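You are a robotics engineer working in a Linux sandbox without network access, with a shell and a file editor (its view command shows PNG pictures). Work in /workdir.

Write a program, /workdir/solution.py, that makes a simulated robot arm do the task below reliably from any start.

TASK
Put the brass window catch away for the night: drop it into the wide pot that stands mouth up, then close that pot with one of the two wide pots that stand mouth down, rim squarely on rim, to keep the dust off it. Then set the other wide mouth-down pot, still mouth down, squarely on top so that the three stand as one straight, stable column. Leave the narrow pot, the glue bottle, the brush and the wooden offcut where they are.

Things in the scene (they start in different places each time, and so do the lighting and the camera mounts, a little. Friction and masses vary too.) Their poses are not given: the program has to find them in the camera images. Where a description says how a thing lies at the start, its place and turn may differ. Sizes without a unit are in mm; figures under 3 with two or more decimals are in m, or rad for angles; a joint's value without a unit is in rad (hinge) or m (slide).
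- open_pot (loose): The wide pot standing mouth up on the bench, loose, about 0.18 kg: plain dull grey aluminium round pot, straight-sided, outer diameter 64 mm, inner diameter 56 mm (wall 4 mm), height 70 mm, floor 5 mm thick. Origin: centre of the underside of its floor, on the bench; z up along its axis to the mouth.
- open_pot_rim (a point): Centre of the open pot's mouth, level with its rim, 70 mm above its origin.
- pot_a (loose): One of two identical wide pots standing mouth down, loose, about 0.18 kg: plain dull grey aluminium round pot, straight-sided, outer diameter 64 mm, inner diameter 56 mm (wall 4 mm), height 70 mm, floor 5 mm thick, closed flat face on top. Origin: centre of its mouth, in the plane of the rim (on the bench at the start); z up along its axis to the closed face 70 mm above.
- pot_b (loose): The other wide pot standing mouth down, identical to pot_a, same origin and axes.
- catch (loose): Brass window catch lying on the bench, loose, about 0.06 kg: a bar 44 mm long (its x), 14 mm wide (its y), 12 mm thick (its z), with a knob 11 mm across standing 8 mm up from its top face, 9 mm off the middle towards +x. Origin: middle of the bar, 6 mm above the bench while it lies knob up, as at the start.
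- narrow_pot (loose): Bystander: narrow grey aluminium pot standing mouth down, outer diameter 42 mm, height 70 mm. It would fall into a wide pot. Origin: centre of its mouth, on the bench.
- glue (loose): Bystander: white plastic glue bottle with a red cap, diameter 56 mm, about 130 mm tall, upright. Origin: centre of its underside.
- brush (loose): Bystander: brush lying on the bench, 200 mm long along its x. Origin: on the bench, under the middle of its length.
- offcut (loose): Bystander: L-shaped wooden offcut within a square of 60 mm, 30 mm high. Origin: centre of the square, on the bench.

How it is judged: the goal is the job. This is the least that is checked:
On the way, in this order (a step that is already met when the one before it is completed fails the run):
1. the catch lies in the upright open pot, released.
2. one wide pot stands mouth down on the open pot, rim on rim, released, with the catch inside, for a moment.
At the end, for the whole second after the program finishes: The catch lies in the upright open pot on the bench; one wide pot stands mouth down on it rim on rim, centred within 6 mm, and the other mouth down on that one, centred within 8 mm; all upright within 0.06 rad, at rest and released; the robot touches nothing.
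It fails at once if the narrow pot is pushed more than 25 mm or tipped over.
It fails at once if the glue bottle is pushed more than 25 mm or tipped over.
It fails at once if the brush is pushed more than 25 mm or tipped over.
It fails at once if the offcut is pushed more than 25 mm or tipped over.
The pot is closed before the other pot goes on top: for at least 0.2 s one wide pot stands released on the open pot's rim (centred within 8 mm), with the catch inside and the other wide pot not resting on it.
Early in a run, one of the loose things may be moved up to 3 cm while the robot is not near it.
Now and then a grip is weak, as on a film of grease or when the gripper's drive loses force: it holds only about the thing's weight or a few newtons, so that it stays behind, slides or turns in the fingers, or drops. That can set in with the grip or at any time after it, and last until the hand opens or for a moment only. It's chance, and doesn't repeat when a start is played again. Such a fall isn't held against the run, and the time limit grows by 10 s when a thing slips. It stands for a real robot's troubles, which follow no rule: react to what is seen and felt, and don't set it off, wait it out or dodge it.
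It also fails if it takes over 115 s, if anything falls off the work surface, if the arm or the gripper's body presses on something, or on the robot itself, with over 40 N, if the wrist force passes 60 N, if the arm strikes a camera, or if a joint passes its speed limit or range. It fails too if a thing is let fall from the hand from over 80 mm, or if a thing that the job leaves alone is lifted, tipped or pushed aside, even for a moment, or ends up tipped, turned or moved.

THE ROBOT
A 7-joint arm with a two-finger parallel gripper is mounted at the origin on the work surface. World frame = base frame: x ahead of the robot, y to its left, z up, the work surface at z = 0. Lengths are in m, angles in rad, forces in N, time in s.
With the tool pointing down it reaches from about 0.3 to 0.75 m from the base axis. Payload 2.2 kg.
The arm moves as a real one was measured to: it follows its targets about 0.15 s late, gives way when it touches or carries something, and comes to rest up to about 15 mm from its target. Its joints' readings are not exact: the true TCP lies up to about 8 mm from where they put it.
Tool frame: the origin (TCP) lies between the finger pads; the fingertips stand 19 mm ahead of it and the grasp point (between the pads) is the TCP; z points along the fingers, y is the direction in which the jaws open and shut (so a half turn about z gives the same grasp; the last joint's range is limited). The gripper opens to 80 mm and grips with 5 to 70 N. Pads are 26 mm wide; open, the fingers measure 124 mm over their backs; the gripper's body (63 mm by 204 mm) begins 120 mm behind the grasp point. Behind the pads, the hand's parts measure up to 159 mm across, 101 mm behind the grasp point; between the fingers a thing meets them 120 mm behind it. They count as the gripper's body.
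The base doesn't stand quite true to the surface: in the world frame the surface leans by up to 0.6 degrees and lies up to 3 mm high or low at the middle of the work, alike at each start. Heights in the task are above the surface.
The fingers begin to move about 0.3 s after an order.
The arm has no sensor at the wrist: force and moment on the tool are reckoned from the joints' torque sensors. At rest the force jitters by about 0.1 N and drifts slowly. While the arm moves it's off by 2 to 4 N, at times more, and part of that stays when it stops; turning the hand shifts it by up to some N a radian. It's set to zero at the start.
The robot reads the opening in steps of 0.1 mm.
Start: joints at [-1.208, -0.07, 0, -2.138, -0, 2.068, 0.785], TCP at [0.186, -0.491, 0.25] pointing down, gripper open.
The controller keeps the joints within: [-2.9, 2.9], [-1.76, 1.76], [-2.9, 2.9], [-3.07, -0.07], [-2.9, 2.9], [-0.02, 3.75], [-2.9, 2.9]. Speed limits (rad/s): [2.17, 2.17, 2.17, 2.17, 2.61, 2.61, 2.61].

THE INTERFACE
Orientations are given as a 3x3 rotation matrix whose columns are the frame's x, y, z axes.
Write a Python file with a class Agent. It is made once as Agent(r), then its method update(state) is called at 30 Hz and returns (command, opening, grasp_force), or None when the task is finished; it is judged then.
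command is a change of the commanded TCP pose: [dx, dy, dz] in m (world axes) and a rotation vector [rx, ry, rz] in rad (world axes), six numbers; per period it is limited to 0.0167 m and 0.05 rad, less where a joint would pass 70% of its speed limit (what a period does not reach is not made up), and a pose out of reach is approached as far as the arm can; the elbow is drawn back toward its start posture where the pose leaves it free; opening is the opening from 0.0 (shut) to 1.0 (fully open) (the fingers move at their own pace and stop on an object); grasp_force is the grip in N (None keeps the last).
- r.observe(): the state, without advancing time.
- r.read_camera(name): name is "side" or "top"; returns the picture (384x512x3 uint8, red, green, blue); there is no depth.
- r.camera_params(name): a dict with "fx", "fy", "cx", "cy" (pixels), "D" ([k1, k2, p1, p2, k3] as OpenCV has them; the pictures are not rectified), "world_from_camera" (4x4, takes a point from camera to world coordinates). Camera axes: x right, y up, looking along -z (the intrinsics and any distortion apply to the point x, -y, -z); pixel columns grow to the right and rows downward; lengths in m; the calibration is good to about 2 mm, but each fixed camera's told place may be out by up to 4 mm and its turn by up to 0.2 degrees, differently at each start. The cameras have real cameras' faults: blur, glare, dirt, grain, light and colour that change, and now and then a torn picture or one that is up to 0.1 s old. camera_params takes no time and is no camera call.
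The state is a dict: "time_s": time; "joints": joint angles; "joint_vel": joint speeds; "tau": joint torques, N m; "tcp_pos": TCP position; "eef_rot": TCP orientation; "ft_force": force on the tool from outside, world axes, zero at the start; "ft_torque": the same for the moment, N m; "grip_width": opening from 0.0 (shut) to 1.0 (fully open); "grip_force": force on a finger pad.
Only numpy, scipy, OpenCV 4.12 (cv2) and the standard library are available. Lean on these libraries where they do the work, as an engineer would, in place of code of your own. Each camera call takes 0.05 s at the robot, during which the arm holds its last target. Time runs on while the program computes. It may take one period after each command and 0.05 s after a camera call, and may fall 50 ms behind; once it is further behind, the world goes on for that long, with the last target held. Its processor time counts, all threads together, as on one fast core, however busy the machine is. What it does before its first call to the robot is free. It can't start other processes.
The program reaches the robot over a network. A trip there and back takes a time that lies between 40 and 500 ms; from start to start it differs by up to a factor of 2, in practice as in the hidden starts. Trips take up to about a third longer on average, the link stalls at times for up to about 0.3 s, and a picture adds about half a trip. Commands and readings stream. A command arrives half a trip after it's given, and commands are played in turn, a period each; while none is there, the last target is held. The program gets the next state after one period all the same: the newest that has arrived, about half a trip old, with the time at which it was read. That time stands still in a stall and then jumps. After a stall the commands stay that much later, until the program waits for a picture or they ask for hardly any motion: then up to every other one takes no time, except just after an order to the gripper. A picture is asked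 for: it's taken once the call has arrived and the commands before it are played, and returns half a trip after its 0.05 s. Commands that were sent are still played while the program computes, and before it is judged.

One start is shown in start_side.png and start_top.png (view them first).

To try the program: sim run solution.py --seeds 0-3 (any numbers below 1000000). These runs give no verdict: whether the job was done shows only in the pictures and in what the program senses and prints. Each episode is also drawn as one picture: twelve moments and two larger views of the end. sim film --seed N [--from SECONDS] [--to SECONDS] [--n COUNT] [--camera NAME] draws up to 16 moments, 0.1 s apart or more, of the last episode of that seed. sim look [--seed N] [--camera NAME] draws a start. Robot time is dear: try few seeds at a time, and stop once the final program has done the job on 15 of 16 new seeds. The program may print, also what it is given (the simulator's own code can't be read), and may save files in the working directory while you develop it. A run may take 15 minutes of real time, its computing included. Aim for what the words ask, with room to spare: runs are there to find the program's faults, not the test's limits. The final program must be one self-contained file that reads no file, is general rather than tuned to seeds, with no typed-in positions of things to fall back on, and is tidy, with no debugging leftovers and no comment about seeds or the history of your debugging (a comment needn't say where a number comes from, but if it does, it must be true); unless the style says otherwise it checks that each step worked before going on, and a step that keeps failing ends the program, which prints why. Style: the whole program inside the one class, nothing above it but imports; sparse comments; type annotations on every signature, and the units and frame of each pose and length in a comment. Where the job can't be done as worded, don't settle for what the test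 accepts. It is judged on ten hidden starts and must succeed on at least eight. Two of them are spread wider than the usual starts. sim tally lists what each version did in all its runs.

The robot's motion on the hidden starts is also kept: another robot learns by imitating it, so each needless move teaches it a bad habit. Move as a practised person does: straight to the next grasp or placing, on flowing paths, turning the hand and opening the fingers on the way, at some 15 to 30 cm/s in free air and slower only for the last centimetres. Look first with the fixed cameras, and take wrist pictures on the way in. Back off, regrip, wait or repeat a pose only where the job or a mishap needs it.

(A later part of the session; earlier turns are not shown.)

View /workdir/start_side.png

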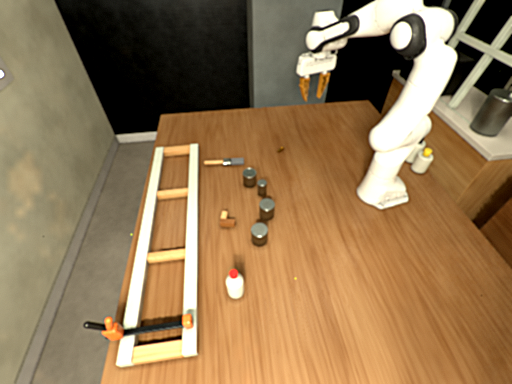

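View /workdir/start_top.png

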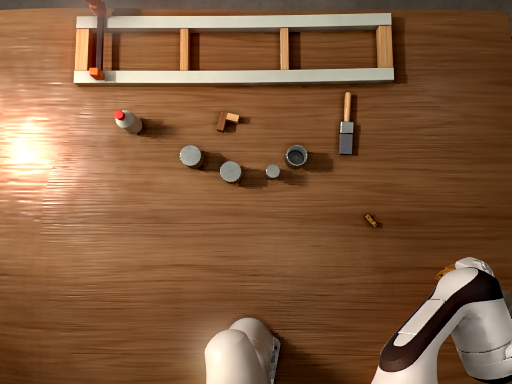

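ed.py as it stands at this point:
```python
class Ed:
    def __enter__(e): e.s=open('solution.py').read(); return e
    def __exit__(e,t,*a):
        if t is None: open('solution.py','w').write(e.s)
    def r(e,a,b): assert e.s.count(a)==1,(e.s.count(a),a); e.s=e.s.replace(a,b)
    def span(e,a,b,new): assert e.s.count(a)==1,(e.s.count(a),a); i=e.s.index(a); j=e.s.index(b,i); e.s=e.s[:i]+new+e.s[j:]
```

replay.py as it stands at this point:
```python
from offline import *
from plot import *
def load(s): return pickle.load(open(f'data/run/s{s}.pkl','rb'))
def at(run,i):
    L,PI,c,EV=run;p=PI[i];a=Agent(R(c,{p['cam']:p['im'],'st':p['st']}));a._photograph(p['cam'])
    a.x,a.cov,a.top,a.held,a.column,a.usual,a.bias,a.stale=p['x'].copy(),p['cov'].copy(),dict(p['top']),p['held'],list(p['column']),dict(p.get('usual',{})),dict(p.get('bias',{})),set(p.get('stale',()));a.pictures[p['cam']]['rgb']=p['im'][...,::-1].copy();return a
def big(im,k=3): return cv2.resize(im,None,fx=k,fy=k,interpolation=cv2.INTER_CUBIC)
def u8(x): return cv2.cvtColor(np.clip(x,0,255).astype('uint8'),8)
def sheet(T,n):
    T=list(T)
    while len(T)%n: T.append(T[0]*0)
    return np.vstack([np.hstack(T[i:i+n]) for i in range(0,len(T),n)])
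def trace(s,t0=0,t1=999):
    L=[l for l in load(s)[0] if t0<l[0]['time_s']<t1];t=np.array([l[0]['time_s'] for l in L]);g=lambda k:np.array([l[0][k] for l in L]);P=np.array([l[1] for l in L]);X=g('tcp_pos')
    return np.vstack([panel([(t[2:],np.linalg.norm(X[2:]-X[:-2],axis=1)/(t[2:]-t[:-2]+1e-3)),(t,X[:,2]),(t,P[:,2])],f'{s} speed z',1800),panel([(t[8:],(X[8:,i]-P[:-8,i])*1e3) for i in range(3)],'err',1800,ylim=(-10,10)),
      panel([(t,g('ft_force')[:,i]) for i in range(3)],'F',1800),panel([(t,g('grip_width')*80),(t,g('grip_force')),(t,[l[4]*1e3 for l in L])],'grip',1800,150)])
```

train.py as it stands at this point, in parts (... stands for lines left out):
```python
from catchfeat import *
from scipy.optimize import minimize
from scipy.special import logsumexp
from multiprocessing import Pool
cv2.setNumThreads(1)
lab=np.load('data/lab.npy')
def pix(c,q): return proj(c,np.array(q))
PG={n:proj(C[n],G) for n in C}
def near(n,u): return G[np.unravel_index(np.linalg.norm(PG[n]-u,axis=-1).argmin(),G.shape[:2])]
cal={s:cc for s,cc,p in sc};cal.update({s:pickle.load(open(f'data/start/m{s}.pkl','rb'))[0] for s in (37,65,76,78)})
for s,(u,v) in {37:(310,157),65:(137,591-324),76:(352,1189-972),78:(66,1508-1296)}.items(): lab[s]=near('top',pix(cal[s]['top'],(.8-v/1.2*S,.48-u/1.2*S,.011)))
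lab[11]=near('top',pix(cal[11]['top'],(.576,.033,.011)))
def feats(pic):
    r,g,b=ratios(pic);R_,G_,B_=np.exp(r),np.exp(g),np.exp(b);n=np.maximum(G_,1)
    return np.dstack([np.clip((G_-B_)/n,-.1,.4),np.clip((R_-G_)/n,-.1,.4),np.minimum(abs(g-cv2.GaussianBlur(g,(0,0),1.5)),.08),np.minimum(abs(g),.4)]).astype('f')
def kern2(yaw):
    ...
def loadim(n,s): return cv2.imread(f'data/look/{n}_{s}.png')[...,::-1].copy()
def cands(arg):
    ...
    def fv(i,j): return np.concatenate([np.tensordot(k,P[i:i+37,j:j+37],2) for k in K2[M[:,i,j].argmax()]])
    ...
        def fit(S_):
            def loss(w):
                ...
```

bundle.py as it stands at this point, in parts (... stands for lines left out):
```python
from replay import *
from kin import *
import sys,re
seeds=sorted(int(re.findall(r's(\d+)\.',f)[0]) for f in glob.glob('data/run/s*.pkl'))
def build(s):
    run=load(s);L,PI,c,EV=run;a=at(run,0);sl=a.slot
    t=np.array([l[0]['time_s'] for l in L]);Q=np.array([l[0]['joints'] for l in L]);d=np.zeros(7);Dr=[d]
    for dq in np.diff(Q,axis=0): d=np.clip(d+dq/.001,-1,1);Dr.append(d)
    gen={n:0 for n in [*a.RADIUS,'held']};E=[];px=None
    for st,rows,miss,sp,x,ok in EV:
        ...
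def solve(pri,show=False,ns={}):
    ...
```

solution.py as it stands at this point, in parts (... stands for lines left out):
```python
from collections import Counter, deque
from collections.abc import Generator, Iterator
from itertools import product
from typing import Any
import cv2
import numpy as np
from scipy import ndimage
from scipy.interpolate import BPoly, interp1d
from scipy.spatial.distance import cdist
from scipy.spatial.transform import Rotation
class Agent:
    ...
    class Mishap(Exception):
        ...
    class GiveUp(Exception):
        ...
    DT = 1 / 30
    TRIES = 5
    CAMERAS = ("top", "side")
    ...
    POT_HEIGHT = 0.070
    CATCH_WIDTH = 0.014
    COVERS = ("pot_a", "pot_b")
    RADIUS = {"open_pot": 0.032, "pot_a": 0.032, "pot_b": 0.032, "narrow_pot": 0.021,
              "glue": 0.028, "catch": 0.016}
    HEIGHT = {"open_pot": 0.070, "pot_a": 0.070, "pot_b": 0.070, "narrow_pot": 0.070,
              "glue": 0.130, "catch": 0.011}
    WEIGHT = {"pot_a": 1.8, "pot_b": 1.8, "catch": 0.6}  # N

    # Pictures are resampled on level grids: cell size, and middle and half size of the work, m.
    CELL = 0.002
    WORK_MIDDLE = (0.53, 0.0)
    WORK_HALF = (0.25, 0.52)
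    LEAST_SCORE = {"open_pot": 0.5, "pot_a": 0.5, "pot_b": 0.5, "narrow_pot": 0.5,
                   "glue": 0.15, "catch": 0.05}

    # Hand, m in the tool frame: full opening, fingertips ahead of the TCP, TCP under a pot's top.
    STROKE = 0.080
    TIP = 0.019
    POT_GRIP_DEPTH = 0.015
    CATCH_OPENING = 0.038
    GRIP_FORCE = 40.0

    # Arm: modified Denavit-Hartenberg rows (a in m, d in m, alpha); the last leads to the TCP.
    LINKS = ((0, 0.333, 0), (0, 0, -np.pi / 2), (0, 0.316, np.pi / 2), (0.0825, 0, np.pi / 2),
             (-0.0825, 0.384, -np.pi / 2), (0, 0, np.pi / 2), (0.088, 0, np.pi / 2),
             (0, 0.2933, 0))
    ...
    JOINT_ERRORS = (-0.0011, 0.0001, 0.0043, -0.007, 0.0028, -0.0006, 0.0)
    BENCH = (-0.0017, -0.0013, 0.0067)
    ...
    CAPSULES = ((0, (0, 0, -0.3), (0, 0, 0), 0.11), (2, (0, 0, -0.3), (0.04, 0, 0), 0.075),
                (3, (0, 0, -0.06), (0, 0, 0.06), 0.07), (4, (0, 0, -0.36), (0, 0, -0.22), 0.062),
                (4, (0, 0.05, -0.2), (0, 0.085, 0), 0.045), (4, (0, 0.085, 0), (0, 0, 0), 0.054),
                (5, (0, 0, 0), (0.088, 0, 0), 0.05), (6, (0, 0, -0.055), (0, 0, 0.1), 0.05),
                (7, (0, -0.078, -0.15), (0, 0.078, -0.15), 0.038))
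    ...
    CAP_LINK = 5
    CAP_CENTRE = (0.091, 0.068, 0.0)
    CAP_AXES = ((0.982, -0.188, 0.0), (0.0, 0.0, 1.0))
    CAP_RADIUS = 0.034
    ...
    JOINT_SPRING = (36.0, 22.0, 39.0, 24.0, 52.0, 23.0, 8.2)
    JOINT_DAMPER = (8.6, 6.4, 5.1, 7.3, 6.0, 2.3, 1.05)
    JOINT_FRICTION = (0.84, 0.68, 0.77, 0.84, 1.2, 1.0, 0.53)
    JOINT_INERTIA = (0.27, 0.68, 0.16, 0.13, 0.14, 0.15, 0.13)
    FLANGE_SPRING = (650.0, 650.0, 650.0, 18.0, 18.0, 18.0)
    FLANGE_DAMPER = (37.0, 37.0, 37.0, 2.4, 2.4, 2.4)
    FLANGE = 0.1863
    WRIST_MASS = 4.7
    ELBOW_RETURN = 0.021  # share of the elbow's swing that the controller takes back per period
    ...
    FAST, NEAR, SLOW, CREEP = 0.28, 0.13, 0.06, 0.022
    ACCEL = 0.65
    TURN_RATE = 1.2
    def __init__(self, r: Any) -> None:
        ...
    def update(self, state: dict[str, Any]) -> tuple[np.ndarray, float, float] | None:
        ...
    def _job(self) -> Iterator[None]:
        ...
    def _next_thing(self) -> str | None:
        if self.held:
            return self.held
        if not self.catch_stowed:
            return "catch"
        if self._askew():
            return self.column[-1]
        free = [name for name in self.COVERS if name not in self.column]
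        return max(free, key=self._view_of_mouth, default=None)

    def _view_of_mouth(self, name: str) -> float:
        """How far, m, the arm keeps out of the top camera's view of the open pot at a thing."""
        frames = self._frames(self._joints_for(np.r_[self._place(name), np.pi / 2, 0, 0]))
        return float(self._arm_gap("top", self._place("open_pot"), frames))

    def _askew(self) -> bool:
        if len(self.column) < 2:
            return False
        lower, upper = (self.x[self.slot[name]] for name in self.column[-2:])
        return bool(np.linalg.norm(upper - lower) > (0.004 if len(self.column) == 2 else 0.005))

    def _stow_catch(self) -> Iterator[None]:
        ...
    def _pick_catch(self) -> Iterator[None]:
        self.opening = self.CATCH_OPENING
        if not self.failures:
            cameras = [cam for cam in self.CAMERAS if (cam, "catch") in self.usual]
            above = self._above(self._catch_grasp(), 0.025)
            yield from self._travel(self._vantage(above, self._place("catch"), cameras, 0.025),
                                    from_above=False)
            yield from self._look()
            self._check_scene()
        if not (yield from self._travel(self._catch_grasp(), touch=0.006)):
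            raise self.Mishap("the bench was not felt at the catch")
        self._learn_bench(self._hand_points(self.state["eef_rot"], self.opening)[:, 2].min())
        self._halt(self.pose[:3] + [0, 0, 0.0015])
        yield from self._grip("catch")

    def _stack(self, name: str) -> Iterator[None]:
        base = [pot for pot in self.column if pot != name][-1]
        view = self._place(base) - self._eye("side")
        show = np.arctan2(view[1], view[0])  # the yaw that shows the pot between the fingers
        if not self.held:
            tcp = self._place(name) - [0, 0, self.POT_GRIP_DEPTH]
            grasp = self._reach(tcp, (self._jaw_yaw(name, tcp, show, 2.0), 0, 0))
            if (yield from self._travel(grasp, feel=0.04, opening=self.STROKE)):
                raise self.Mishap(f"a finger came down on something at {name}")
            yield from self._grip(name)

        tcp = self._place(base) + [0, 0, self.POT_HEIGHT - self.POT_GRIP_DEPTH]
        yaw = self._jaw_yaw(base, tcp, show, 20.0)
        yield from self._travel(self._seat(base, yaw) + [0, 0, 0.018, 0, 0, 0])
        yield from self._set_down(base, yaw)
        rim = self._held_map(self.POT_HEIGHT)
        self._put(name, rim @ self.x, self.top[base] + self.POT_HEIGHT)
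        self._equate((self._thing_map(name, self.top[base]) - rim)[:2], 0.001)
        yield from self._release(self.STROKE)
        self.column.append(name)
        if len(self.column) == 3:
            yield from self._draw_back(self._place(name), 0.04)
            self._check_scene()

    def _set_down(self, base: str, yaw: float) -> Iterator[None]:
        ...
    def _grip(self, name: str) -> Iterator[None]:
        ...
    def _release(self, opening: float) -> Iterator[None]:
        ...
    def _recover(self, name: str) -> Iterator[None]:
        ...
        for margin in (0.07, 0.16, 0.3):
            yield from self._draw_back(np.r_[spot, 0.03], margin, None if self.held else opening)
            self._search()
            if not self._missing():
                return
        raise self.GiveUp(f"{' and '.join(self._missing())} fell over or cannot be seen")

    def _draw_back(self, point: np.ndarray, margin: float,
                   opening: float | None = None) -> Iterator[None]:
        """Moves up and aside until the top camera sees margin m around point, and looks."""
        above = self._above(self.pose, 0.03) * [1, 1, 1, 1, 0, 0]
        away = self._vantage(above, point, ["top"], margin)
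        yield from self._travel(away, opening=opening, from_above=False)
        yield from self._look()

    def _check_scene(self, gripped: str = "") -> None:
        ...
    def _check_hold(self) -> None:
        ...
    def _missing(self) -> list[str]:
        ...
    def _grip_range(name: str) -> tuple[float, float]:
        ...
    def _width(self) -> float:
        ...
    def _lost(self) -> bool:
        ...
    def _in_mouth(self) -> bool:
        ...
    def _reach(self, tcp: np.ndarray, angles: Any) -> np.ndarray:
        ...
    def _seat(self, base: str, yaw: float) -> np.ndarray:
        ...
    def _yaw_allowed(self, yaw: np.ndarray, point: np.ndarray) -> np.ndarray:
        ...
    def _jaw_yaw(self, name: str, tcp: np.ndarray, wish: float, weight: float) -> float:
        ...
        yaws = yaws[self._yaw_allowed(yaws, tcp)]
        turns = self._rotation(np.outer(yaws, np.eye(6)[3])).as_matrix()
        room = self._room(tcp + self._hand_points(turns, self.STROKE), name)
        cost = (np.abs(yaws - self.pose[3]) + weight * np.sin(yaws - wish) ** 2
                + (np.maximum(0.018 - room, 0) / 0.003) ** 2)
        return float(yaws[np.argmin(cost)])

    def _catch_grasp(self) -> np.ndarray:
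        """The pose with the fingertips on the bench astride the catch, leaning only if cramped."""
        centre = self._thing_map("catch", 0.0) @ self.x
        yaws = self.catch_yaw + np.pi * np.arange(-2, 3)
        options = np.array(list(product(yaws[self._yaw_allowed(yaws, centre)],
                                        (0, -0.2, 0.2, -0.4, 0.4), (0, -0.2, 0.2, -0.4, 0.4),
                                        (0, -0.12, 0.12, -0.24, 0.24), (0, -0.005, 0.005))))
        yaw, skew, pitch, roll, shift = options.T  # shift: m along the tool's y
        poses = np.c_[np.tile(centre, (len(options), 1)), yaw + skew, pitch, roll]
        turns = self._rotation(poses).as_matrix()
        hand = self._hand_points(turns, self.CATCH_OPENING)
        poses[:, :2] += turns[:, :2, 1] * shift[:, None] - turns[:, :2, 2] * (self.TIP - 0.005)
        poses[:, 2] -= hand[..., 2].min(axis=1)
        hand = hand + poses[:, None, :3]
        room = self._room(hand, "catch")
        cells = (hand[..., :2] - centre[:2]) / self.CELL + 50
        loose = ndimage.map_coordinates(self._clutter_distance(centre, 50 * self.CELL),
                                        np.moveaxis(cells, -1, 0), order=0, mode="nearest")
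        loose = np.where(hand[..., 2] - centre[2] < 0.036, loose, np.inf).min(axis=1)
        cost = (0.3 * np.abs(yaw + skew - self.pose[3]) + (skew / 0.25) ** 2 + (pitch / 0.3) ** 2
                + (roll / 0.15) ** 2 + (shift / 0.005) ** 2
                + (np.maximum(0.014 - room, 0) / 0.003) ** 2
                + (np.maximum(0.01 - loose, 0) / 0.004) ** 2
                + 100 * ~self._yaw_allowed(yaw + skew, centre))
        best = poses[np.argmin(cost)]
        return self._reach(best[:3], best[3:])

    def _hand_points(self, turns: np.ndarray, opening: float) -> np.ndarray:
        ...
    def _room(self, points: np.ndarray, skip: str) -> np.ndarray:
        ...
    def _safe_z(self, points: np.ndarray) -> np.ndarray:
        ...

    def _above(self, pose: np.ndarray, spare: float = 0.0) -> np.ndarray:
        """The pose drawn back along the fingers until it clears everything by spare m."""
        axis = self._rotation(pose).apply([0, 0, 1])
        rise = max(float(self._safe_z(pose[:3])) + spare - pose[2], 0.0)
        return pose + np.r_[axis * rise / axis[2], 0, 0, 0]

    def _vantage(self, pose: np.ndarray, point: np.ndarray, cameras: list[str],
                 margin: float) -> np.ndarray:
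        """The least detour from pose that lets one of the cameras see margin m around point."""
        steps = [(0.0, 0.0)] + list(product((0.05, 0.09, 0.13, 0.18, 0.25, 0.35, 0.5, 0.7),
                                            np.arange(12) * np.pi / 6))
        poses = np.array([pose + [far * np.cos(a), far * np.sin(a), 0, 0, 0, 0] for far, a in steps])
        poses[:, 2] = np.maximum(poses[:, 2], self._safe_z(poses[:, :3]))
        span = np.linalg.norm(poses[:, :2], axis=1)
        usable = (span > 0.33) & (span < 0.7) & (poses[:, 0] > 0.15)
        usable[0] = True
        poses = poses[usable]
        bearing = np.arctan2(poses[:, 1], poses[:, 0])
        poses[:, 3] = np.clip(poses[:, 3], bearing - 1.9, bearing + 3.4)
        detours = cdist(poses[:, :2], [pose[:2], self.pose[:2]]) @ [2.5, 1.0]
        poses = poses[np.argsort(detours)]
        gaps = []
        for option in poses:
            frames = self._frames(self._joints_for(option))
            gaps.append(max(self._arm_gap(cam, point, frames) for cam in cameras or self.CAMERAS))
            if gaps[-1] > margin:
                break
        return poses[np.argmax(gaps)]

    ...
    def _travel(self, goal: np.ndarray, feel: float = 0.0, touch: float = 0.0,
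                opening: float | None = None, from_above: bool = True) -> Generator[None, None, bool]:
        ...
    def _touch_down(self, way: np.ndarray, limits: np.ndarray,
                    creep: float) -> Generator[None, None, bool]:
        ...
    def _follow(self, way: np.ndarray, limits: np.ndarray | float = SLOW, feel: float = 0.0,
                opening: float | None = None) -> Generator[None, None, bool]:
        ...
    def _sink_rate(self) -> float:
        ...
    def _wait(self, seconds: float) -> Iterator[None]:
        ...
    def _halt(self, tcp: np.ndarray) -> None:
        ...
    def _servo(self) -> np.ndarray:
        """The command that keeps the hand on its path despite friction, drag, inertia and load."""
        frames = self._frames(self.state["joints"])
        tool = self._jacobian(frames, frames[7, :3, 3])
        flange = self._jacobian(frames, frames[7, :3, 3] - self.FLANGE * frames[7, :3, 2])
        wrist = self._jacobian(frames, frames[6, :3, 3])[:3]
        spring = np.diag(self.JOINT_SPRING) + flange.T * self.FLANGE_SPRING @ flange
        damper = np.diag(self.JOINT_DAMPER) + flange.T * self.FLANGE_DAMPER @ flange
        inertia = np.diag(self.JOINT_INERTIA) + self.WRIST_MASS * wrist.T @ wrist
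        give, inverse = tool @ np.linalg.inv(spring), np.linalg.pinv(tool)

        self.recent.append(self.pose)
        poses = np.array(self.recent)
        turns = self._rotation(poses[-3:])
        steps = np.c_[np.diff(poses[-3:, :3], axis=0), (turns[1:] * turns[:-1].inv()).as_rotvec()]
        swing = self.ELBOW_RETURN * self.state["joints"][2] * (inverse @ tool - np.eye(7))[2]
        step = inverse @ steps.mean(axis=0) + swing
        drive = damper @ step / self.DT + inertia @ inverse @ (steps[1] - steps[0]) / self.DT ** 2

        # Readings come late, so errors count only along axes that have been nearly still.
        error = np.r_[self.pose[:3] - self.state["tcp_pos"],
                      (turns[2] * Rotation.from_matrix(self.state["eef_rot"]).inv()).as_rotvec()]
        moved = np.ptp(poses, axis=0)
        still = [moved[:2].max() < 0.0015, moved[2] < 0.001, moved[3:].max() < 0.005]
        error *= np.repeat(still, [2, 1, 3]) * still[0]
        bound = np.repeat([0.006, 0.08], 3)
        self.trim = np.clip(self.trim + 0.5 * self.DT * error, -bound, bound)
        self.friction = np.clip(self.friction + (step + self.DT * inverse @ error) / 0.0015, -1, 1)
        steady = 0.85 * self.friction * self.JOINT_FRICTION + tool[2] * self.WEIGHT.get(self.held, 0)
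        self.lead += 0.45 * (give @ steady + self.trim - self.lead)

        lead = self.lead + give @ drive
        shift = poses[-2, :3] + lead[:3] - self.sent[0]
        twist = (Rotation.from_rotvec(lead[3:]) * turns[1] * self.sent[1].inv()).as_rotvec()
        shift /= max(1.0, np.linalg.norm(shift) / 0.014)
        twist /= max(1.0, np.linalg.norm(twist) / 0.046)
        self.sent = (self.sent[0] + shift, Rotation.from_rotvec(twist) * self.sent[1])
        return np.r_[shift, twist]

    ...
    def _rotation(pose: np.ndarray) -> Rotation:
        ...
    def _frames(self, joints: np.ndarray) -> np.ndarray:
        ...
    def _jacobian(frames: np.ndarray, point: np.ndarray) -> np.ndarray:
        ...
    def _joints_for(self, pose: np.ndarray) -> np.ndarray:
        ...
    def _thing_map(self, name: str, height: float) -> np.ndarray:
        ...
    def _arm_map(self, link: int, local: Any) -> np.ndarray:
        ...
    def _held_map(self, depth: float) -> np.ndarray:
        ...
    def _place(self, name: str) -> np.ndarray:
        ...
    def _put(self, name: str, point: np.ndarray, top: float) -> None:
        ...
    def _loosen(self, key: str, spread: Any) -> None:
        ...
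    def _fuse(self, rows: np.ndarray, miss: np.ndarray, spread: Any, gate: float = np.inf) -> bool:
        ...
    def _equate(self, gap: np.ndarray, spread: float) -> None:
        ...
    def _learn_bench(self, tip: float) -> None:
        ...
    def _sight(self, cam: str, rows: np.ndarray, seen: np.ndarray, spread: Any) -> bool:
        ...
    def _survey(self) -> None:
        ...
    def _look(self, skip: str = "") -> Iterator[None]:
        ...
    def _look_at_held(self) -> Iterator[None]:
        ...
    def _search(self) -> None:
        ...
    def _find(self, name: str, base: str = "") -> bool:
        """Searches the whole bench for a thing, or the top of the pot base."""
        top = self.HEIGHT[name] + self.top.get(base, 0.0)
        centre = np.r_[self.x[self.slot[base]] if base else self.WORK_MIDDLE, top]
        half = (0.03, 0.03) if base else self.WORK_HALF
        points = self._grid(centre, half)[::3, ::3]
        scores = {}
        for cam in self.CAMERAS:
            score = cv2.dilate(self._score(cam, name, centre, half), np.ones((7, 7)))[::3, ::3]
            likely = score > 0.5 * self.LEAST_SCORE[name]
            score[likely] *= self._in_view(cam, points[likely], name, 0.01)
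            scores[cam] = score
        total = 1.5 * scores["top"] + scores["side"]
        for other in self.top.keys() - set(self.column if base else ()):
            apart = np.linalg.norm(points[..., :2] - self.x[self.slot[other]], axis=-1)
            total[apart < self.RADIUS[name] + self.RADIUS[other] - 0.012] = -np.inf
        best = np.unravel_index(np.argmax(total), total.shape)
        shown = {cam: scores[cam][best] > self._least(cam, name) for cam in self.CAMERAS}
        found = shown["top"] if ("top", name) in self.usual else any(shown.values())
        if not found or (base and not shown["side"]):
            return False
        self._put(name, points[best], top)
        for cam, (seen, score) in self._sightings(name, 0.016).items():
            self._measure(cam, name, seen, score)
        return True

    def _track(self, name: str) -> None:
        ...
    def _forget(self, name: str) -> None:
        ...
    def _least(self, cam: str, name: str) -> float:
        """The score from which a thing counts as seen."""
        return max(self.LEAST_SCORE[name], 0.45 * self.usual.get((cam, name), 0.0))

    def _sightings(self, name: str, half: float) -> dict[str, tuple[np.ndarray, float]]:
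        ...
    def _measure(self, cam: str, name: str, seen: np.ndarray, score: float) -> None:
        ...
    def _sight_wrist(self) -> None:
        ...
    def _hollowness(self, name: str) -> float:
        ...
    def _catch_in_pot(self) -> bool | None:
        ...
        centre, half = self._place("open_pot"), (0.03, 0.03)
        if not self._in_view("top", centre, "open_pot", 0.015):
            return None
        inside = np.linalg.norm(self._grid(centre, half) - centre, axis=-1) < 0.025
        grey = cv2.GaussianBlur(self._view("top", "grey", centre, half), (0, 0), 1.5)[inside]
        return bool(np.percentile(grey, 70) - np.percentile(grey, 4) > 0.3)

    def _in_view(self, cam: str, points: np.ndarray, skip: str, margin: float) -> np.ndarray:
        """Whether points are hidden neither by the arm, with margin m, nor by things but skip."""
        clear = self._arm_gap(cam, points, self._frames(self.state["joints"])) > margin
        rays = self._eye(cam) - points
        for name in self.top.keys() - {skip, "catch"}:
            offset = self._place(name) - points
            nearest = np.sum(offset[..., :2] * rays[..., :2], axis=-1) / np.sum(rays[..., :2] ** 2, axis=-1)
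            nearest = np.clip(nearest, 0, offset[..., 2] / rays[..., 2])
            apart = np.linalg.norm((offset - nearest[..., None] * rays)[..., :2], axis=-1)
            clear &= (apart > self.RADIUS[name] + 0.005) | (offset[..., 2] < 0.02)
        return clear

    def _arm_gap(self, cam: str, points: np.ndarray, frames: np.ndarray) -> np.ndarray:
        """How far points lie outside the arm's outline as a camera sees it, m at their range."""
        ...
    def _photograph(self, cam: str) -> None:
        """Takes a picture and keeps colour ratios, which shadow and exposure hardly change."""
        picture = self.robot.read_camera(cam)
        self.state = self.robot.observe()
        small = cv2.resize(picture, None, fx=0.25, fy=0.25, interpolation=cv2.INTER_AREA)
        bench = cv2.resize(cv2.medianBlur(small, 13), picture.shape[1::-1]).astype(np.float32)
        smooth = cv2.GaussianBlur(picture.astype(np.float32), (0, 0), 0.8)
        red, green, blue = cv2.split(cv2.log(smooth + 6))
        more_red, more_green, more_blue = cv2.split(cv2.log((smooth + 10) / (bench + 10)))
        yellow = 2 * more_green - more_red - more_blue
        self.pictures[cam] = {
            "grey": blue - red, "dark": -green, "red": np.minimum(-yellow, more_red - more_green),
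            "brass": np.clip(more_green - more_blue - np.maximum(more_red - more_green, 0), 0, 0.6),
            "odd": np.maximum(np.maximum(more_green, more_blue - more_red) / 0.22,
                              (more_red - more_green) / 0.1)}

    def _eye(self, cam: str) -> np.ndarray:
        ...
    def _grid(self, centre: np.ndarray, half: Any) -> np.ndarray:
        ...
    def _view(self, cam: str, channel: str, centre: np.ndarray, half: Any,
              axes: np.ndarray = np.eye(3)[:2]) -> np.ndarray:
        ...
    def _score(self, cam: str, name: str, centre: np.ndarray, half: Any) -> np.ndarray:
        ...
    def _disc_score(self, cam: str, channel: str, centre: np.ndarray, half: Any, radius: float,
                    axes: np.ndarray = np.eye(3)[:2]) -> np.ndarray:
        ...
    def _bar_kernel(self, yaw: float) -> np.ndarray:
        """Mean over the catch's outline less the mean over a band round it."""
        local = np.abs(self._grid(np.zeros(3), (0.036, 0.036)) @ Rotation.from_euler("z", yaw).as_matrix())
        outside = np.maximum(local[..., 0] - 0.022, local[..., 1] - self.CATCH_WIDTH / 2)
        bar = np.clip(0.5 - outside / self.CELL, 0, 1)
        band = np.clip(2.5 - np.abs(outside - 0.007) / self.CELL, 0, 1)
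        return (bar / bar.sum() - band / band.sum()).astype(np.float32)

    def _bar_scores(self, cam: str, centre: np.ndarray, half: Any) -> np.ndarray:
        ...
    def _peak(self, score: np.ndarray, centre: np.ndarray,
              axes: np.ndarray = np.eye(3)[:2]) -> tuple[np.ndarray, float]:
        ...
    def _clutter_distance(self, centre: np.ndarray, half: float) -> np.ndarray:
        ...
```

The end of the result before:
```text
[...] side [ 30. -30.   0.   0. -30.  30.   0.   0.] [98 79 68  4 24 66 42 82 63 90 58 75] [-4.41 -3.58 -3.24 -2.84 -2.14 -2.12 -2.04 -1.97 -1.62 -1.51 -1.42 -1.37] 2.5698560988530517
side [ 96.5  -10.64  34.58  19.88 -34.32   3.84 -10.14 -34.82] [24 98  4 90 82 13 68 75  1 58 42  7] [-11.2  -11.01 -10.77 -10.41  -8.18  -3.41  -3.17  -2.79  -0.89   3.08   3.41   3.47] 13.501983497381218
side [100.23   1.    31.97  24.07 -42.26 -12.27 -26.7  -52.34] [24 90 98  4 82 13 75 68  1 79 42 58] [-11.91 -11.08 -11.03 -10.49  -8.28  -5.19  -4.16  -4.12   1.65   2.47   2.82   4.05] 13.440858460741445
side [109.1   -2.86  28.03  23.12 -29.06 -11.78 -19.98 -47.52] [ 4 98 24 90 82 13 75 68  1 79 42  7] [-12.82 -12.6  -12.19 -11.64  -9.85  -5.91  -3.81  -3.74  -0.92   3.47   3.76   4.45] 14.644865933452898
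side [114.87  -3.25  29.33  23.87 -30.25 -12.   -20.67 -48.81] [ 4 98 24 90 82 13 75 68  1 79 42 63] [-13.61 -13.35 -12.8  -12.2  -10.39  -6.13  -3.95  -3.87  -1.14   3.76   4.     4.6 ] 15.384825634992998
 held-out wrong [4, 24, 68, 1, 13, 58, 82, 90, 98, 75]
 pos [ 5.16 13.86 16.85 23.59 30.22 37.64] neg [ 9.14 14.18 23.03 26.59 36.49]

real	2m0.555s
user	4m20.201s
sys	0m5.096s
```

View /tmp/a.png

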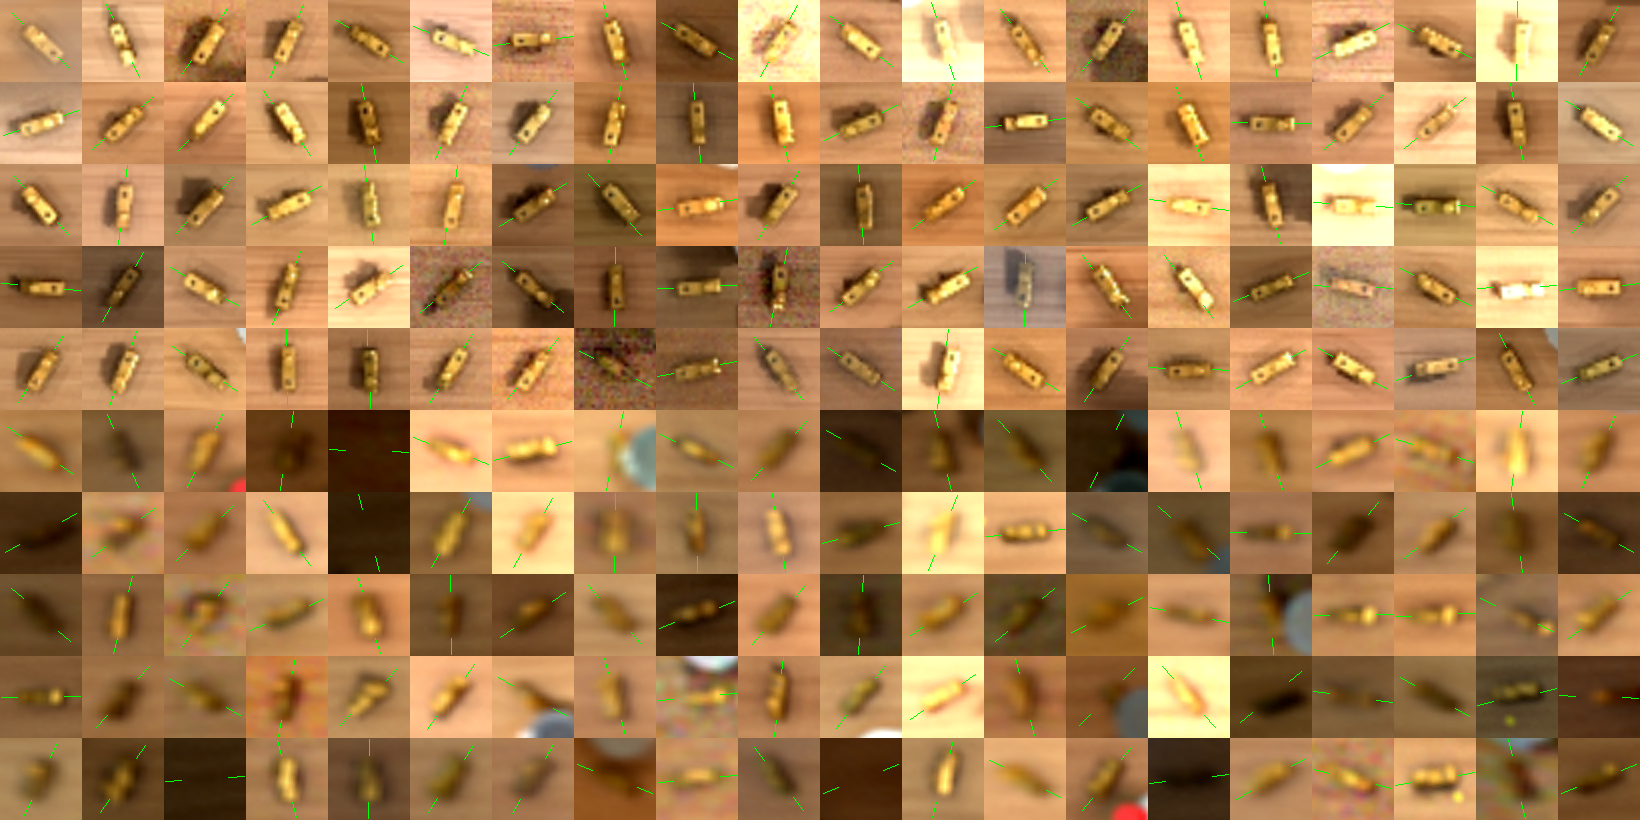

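```bash
cd /workdir; python3 - <<'E'
from ed import Ed
with Ed() as e:
    e.r('''"glue": 0.15, "catch": 0.05}\n''','''"glue": 0.15, "catch": 0.05}
    # Weights of yellowness, redness, detail and contrast, on the catch and in a band round it.
    CATCH_CUES = {"top": ((0.8, -0.15, 1.33, 0.04), (-0.28, 0.6, -0.23, -0.34)),
                  "side": ((1.15, 0.0, 0.3, 0.24), (-0.3, -0.12, -0.2, -0.49))}
''')
    e.span("        more_red, more_green, more_blue =",'            "odd"','''        ratio = (smooth + 10) / (bench + 10)
        more_red, more_green, more_blue = cv2.split(cv2.log(ratio))
        tints = np.clip(-np.diff(ratio) / np.maximum(ratio[..., 1:2], 1), -0.1, 0.4)
        detail = np.minimum(np.abs(more_green - cv2.GaussianBlur(more_green, (0, 0), 1.5)), 0.08)
        cues = np.dstack([tints[..., ::-1], detail, np.minimum(np.abs(more_green), 0.4)])
        self.pictures[cam] = {
            "grey": blue - red,
            "dark": -green,
            "red": more_red - more_green + np.minimum(more_blue - more_green, 0),
            "brass": cv2.transform(cues, np.array(self.CATCH_CUES[cam])),
''')
    e.r("Mean over the catch's outline less the mean over a band round it.","Averages one channel over the catch's outline and one over a band round it.")
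    e.r("outside - 0.007","outside - 0.009");e.r("(bar / bar.sum() - band / band.sum()).astype","np.dstack([bar / bar.sum(), band / band.sum()]).astype")
    e.span("        scores = {}\n","        for other in",'''        scores = {cam: cv2.dilate(self._score(cam, name, centre, half), np.ones((7, 7)))[::3, ::3]
                  for cam in self.CAMERAS}
        likely = np.maximum(*scores.values()) > 0.8 * self.LEAST_SCORE[name]
        for cam, score in scores.items():
            in_view = self._in_view(cam, points[likely], name, 0.015)
            score[likely] = np.where(in_view, score[likely], 0.9 * self.LEAST_SCORE[name])
        total = (2.5 if name == "catch" else 1.5) * scores["top"] + scores["side"]
''')
    e.r("max(self.LEAST_SCORE[name], 0.45 *","max(self.LEAST_SCORE[name], 0.55 *")
    e.span("    def _in_view(","        rays = self._eye",'''    def _in_view(self, cam: str, points: np.ndarray, skip: str, margin: float) -> np.ndarray:
        """Whether points are hidden neither by the arm, with margin m, nor by things but skip."""
        gap = self._arm_gap(cam, points, self._frames(self.state["joints"]))
        return (gap > margin) & self._unscreened(cam, points, skip)

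    def _unscreened(self, cam: str, points: np.ndarray, skip: str) -> np.ndarray:
        """Whether no thing other than skip stands between a camera and points."""
        clear = np.ones(points.shape[:-1], bool)
''')
    e.r('''            cameras = [cam for cam in self.CAMERAS if (cam, "catch") in self.usual]
            above = self._above(self._catch_grasp(), 0.025)
            yield from self._travel(self._vantage(above, self._place("catch"), cameras, 0.025),
                                    from_above=False)
            yield from self._look()
            self._check_scene()
''','''            yield from self._look_on_way(self._catch_grasp(), "catch", self.CATCH_OPENING)
''')
    e.r('''            if (yield from self._travel(grasp, feel=0.04''','''            # The last step is checked while the fingers close, unless the arm would hide it then.
            if self._view_at(grasp, base) < self.RADIUS[base] + 0.004:
                yield from self._look_on_way(grasp, base, self.STROKE)
            if (yield from self._travel(grasp, feel=0.04''')
    e.span("        return max(free, key","    def _askew",'''        views = [self._view_at(np.r_[self._place(name), np.pi / 2, 0, 0], "open_pot") for name in free]
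        return free[int(np.argmax(views))] if free else None

''')
    e.r("    def _draw_back(",'''    def _look_on_way(self, grasp: np.ndarray, name: str, opening: float) -> Iterator[None]:
        """Heads for the pose grasp, opening to opening m, and stops short to look at a thing."""
        pause = self._vantage(self._above(grasp, 0.025), self._place(name), self._witnesses(name),
                              self.RADIUS[name] + 0.009)
        yield from self._travel(pause, opening=opening, from_above=False)
        yield from self._look()
        self._check_scene()

    def _draw_back(''')
    e.r("    def _vantage(",'''    def _witnesses(self, name: str) -> list[str]:
        """The cameras that can vouch for a thing; only the top one sees into the open pot."""
        side = ("side", name) in self.usual and self._unscreened("side", self._place(name), name)
        if name == "open_pot" or not side:
            return ["top"]
        return [cam for cam in self.CAMERAS if (cam, name) in self.usual]

    def _view_at(self, pose: np.ndarray, name: str) -> float:
        """How far, m, the arm at pose keeps out of the best view of a thing."""
        frames = self._frames(self._joints_for(pose))
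        return max(float(self._arm_gap(cam, self._place(name), frames)) for cam in self._witnesses(name))

    def _vantage(''')
    e.r("cameras or self.CAMERAS","cameras")
    e.span("        # Readings come late","        bound =",'''        # Readings come late, so errors count only along axes that have been nearly still.
        error = np.r_[poses[-8, :3] - self.state["tcp_pos"],
                      (turns[2] * Rotation.from_matrix(self.state["eef_rot"]).inv()).as_rotvec()]
        moved = np.ptp(poses, axis=0)
        still = [moved[:2].max() < 0.003, moved[2] < 0.001, moved[3:].max() < 0.005]
        error *= np.repeat(still, [2, 1, 3]) * still[0]
        error[:3] = np.clip(error[:3], -0.003, 0.003)
''')
    e.r("(step + self.DT * inverse @ error)","(step + 0.7 * self.DT * inverse @ error)")
    e.r("""            tcp = self._place(name) - [0, 0, self.POT_GRIP_DEPTH]
            grasp = self._reach(tcp, (self._jaw_yaw(name, tcp, show, 2.0), 0, 0))
""","")
    e.r("self._view_at(grasp, base)","self._view_at(self._pot_grasp(name, show), base)");e.r("self._look_on_way(grasp, base","self._look_on_way(self._pot_grasp(name, show), base");e.r("self._travel(grasp, feel=0.04","self._travel(self._pot_grasp(name, show), feel=0.04")
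    e.r("    def _catch_grasp(",'''    def _pot_grasp(self, name: str, wish: float) -> np.ndarray:
        """The pose with the fingers astride a pot's top, its yaw near wish if there is room."""
        tcp = self._place(name) - [0, 0, self.POT_GRIP_DEPTH]
        return self._reach(tcp, (self._jaw_yaw(name, tcp, wish, 2.0), 0, 0))

    def _catch_grasp(''')
E
cat > surveytest.py <<'E'
from replay import *
import re
sc=list(scenes())
for s in (37,65,74,76,78,87):
    c,d,st=pickle.load(open(f'data/start/m{s}.pkl','rb'));sc+=[(s,c,dict(d[k],st=st)) for k in (0,3)]
check(sc)
for f in sorted(glob.glob('data/run/s*.pkl')):
    L,PI,c,EV=pickle.load(open(f,'rb'));r=R(c,dict(top=PI[0]['im'],side=PI[1]['im'],st=PI[0]['st']));a=Agent(r);a._survey()
    r.p=dict(top=PI[2]['im'],side=PI[3]['im'],st=PI[3]['st']);[a._photograph(n) for n in c]
    print('>',f,*['%s %.2f->%.2f %s'%(n,a.usual.get((n,'catch'),0),v[1],(v[0]-a._place('catch'))[:2]*1e3) for n,v in a._sightings('catch',.012).items()])
E
OPENBLAS_NUM_THREADS=1 python3 surveytest.py | tail -36;  OPENBLAS_NUM_THREADS=1 python3 mysim.py | grep -v grip
```

View /tmp/a.png

```text
21 0.69 0.03 hollow [ 0.74 -0.06 -0.04] grasp [-0.86 -0.2   0.  ] -0.86
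     glue:0.47(0.0,0.0)/0.70(0.0,-0.0) n_pot:0.75(-0.0,-0.0)/0.62(0.0,0.0) pot_a:0.73(-0.0,-0.1)/0.67(0.0,0.1) pot_b:0.75(-0.0,-0.0)/0.56(-1.3,2.3) w_pot:0.80(0.0,-0.0)/0.69(0.0,-0.0) catch:0.26(0.0,-0.0)/0.32(-0.0,0.0)
37 0.69 0.03 hollow [ 0.8  -0.07 -0.04] grasp [-0.85  0.    0.  ] -0.85
     glue:0.48(0.0,-0.0)/0.63(0.0,0.0) n_pot:0.74(-0.0,0.0)/0.62(0.1,0.2) pot_a:0.70(0.1,-0.0)/0.69(0.0,-0.0) pot_b:0.74(0.0,0.0)/0.66(-0.0,-0.0) w_pot:0.76(0.0,0.0)/0.70(-0.0,-0.0) catch:0.19(0.0,0.0)/0.32(-0.0,0.0)
37 0.65 0.02 hollow [ 0.79 -0.03 -0.06] grasp [-0.83  0.    0.  ] -0.83
     glue:0.49(0.0,-0.0)/0.53(0.0,0.1) n_pot:0.74(-0.0,-0.0)/0.62(0.1,0.2) pot_a:0.73(0.0,0.0)/0.65(0.0,-0.0) pot_b:0.70(0.1,-0.0)/0.67(-0.0,-0.1) w_pot:0.77(-0.0,-0.0)/0.71(0.0,-0.0) catch:0.18(-0.0,0.1)/0.31(0.0,0.0)
65 0.68 0.02 hollow [ 0.87 -0.03 -0.08] grasp [-0.67  0.    0.  ] -0.67
     glue:1.02(0.0,-0.0)/0.85(0.0,-0.0) n_pot:0.59(-0.0,0.0)/0.66(-0.0,0.0) pot_a:0.60(-0.1,0.1)/0.66(0.0,-0.0) pot_b:0.61(0.1,-0.1)/0.66(0.0,0.0) w_pot:0.65(0.0,-0.0)/0.61(-0.0,0.0) catch:0.27(-0.0,0.0)/0.36(-0.1,0.1)
65 0.66 0.03 hollow [ 0.93 -0.09 -0.03] grasp [-0.87  0.    0.  ] -0.87
     glue:1.19(0.0,-0.0)/0.71(-0.0,-0.0) n_pot:0.60(-0.0,-0.1)/0.65(-0.0,0.0) pot_a:0.61(-0.0,0.0)/0.66(0.0,-0.0) pot_b:0.60(-0.1,0.1)/0.65(0.0,-0.0) w_pot:0.66(-0.0,0.0)/0.59(0.0,-0.0) catch:0.28(-0.0,-0.0)/0.36(-0.0,0.0)
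74 0.65 0.03 hollow [ 0.8  -0.04 -0.05] grasp [0.71 0.   0.  ] 0.71
     glue:0.34(-0.1,-0.0)/0.53(0.0,0.0) n_pot:0.70(-0.1,-0.0)/0.64(-0.0,-0.0) pot_a:0.70(0.0,0.0)/0.63(-0.0,-0.0) pot_b:0.68(0.1,-0.1)/0.64(-0.0,-0.0) w_pot:0.66(-0.0,-0.0)/0.60(-0.0,-0.0) catch:0.17(0.0,0.1)/0.21(0.1,0.1)
74 0.67 0.03 hollow [ 0.82 -0.04 -0.05] grasp [0.71 0.   0.  ] 0.71
     glue:0.33(-0.0,0.1)/0.53(-0.0,-0.0) n_pot:0.69(-0.1,-0.0)/0.64(-0.0,-0.0) pot_a:0.67(0.0,0.1)/0.65(-0.0,0.0) pot_b:0.69(0.0,-0.0)/0.62(-0.0,-0.0) w_pot:0.66(-0.0,-0.0)/0.60(-0.0,0.0) catch:0.17(-0.0,0.0)/0.23(0.1,0.2)
76 0.69 0.03 hollow [ 0.29 -0.04 -0.04] grasp [-1.79  0.    0.  ] 1.35
     glue:0.16(-0.2,0.1)/0.86(-0.0,-0.0) n_pot:0.60(0.0,0.0)/0.69(0.0,0.0) pot_a:0.64(0.0,-0.0)/0.64(0.0,-0.0) pot_b:0.68(-0.0,0.0)/0.64(0.0,0.0) w_pot:0.68(0.1,0.0)/0.73(0.0,-0.0) catch:0.12(0.1,0.3)/0.27(-0.0,-0.0)
76 0.66 0.03 hollow [ 0.33 -0.05 -0.05] grasp [-1.73  0.    0.  ] 1.42
     glue:0.13(-2.1,0.1)/0.86(0.0,-0.1) n_pot:0.61(0.0,0.1)/0.69(0.0,-0.0) pot_a:0.64(0.0,-0.0)/0.64(-0.0,-0.0) pot_b:0.66(-0.0,-0.0)/0.64(0.0,-0.0) w_pot:0.69(0.0,-0.0)/0.73(0.0,-0.0) catch:0.14(0.0,0.0)/0.28(-0.1,-0.0)
78 0.66 0.01 hollow [ 0.65 -0.05 -0.04] grasp [1.63 0.   0.  ] -1.51
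     glue:0.32(-0.1,0.0)/1.22(0.0,0.0) n_pot:0.72(0.0,-0.0)/0.61(-0.0,-0.0) pot_a:0.72(-0.1,-0.1)/0.69(-0.0,0.1) pot_b:0.72(0.1,0.0)/0.69(0.0,-0.0) w_pot:0.74(-0.0,0.0)/0.66(-0.0,0.0) catch:0.07(-0.1,-0.2)/0.34(-0.0,-0.0)
78 0.64 0.01 hollow [ 0.65 -0.05 -0.04] grasp [1.64 0.   0.  ] -1.50
     glue:0.33(-0.1,-0.0)/1.23(0.0,0.0) n_pot:0.72(-0.0,-0.0)/0.61(-0.0,-0.0) pot_a:0.71(-0.2,-0.1)/0.69(-0.0,0.1) pot_b:0.72(0.1,0.0)/0.69(0.0,-0.0) w_pot:0.74(-0.0,0.0)/0.66(-0.0,0.0) catch:0.07(-0.1,-0.1)/0.34(-0.0,-0.0)
87 0.68 0.03 hollow [ 0.83 -0.03 -0.03] grasp [-1.68  0.   -0.12] 1.26
     glue:0.78(-0.0,-0.0)/1.07(0.0,0.0) n_pot:0.62(0.1,-0.1)/0.66(-0.0,0.0) pot_a:0.61(-0.0,-0.1)/0.66(0.0,-0.0) pot_b:0.59(0.0,-0.0)/0.60(0.0,-0.0) w_pot:0.65(0.0,0.0)/0.72(-0.0,-0.0) catch:0.18(0.1,-0.0)/0.37(0.2,0.6)
87 0.68 0.03 hollow [ 0.81 -0.03 -0.04] grasp [-2.12  0.   -0.12] 1.02
     glue:0.79(-0.0,0.0)/1.06(0.0,0.0) n_pot:0.61(0.1,-0.1)/0.66(-0.1,0.1) pot_a:0.61(-0.1,-0.1)/0.66(0.0,-0.0) pot_b:0.57(0.0,-0.0)/0.60(0.0,-0.0) w_pot:0.67(-0.0,0.0)/0.72(0.0,-0.0) catch:0.32(0.1,0.1)/0.36(0.1,0.3)
> data/run/s0.pkl side 0.35->0.36 [ 0.02 -0.17]
> data/run/s1.pkl top 0.21->0.21 [1.06 0.27] side 0.12->0.13 [-0.71  0.23]
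> data/run/s2.pkl side 0.29->0.30 [-0.21 -0.06]
> data/run/s3.pkl side 0.39->0.29 [ 1.12 -6.26]
> data/run/s4.pkl top 0.29->0.28 [ 0.39 -0.02] side 0.00->-0.09 [ 9.52 11.18]
> data/run/s5.pkl side 0.29->0.30 [-0.36  0.53]
> data/run/s6.pkl side 0.28->0.30 [-0.12  0.37]
> data/run/s7.pkl top 0.25->0.27 [-0.17  0.24]
> data/run/s8.pkl side 0.25->0.24 [11.63  0.71]
> data/run/s9.pkl side 0.32->0.33 [0.06 0.11]
0
   rel  9.9 [-1.67 -1.13  0.14] [-6.16  7.39 -2.49] 0.0
   rel  18.9 [-0.95  1.35 -2.93] [ 4.94  4.54 -3.78] 0.0
   rel  27.2 [ 0.11 -0.49 -2.65] [-0.67 -0.24  3.13] 0.0
Done: the catch is shut in and the column stands.
1
   rel  9.8 [0.59 0.1  0.59] [ 1.5   2.38 -0.63] 0.0
   rel  17.2 [ 0.88 -0.2  -3.35] [-1.73 -0.63 -2.26] 0.0
   rel  24.5 [ 0.95 -0.41 -3.23] [ 0.71 -1.85  4.69] 0.0
Done: the catch is shut in and the column stands.
4
   rel  9.2 [-0.89  0.99  0.35] [3.57 4.61 3.45] 0.0
   rel  16.8 [ 0.81  0.98 -3.13] [-1.82 -2.34 -3.5 ] 0.0
   rel  23.9 [ 0.59  0.34 -3.03] [ 3.75 -2.01  4.  ] 0.0
Done: the catch is shut in and the column stands.
5
   rel  10.9 [-0.92  0.37  0.58] [ 1.05  3.78 -1.98] 0.0
   rel  19.9 [ 0.36 -0.3  -3.41] [-0.94 -1.15  2.31] 0.0
   rel  27.1 [ 0.74 -0.68 -4.31] [-1.36 -5.7  -0.72] 0.0
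Done: the catch is shut in and the column stands.
```

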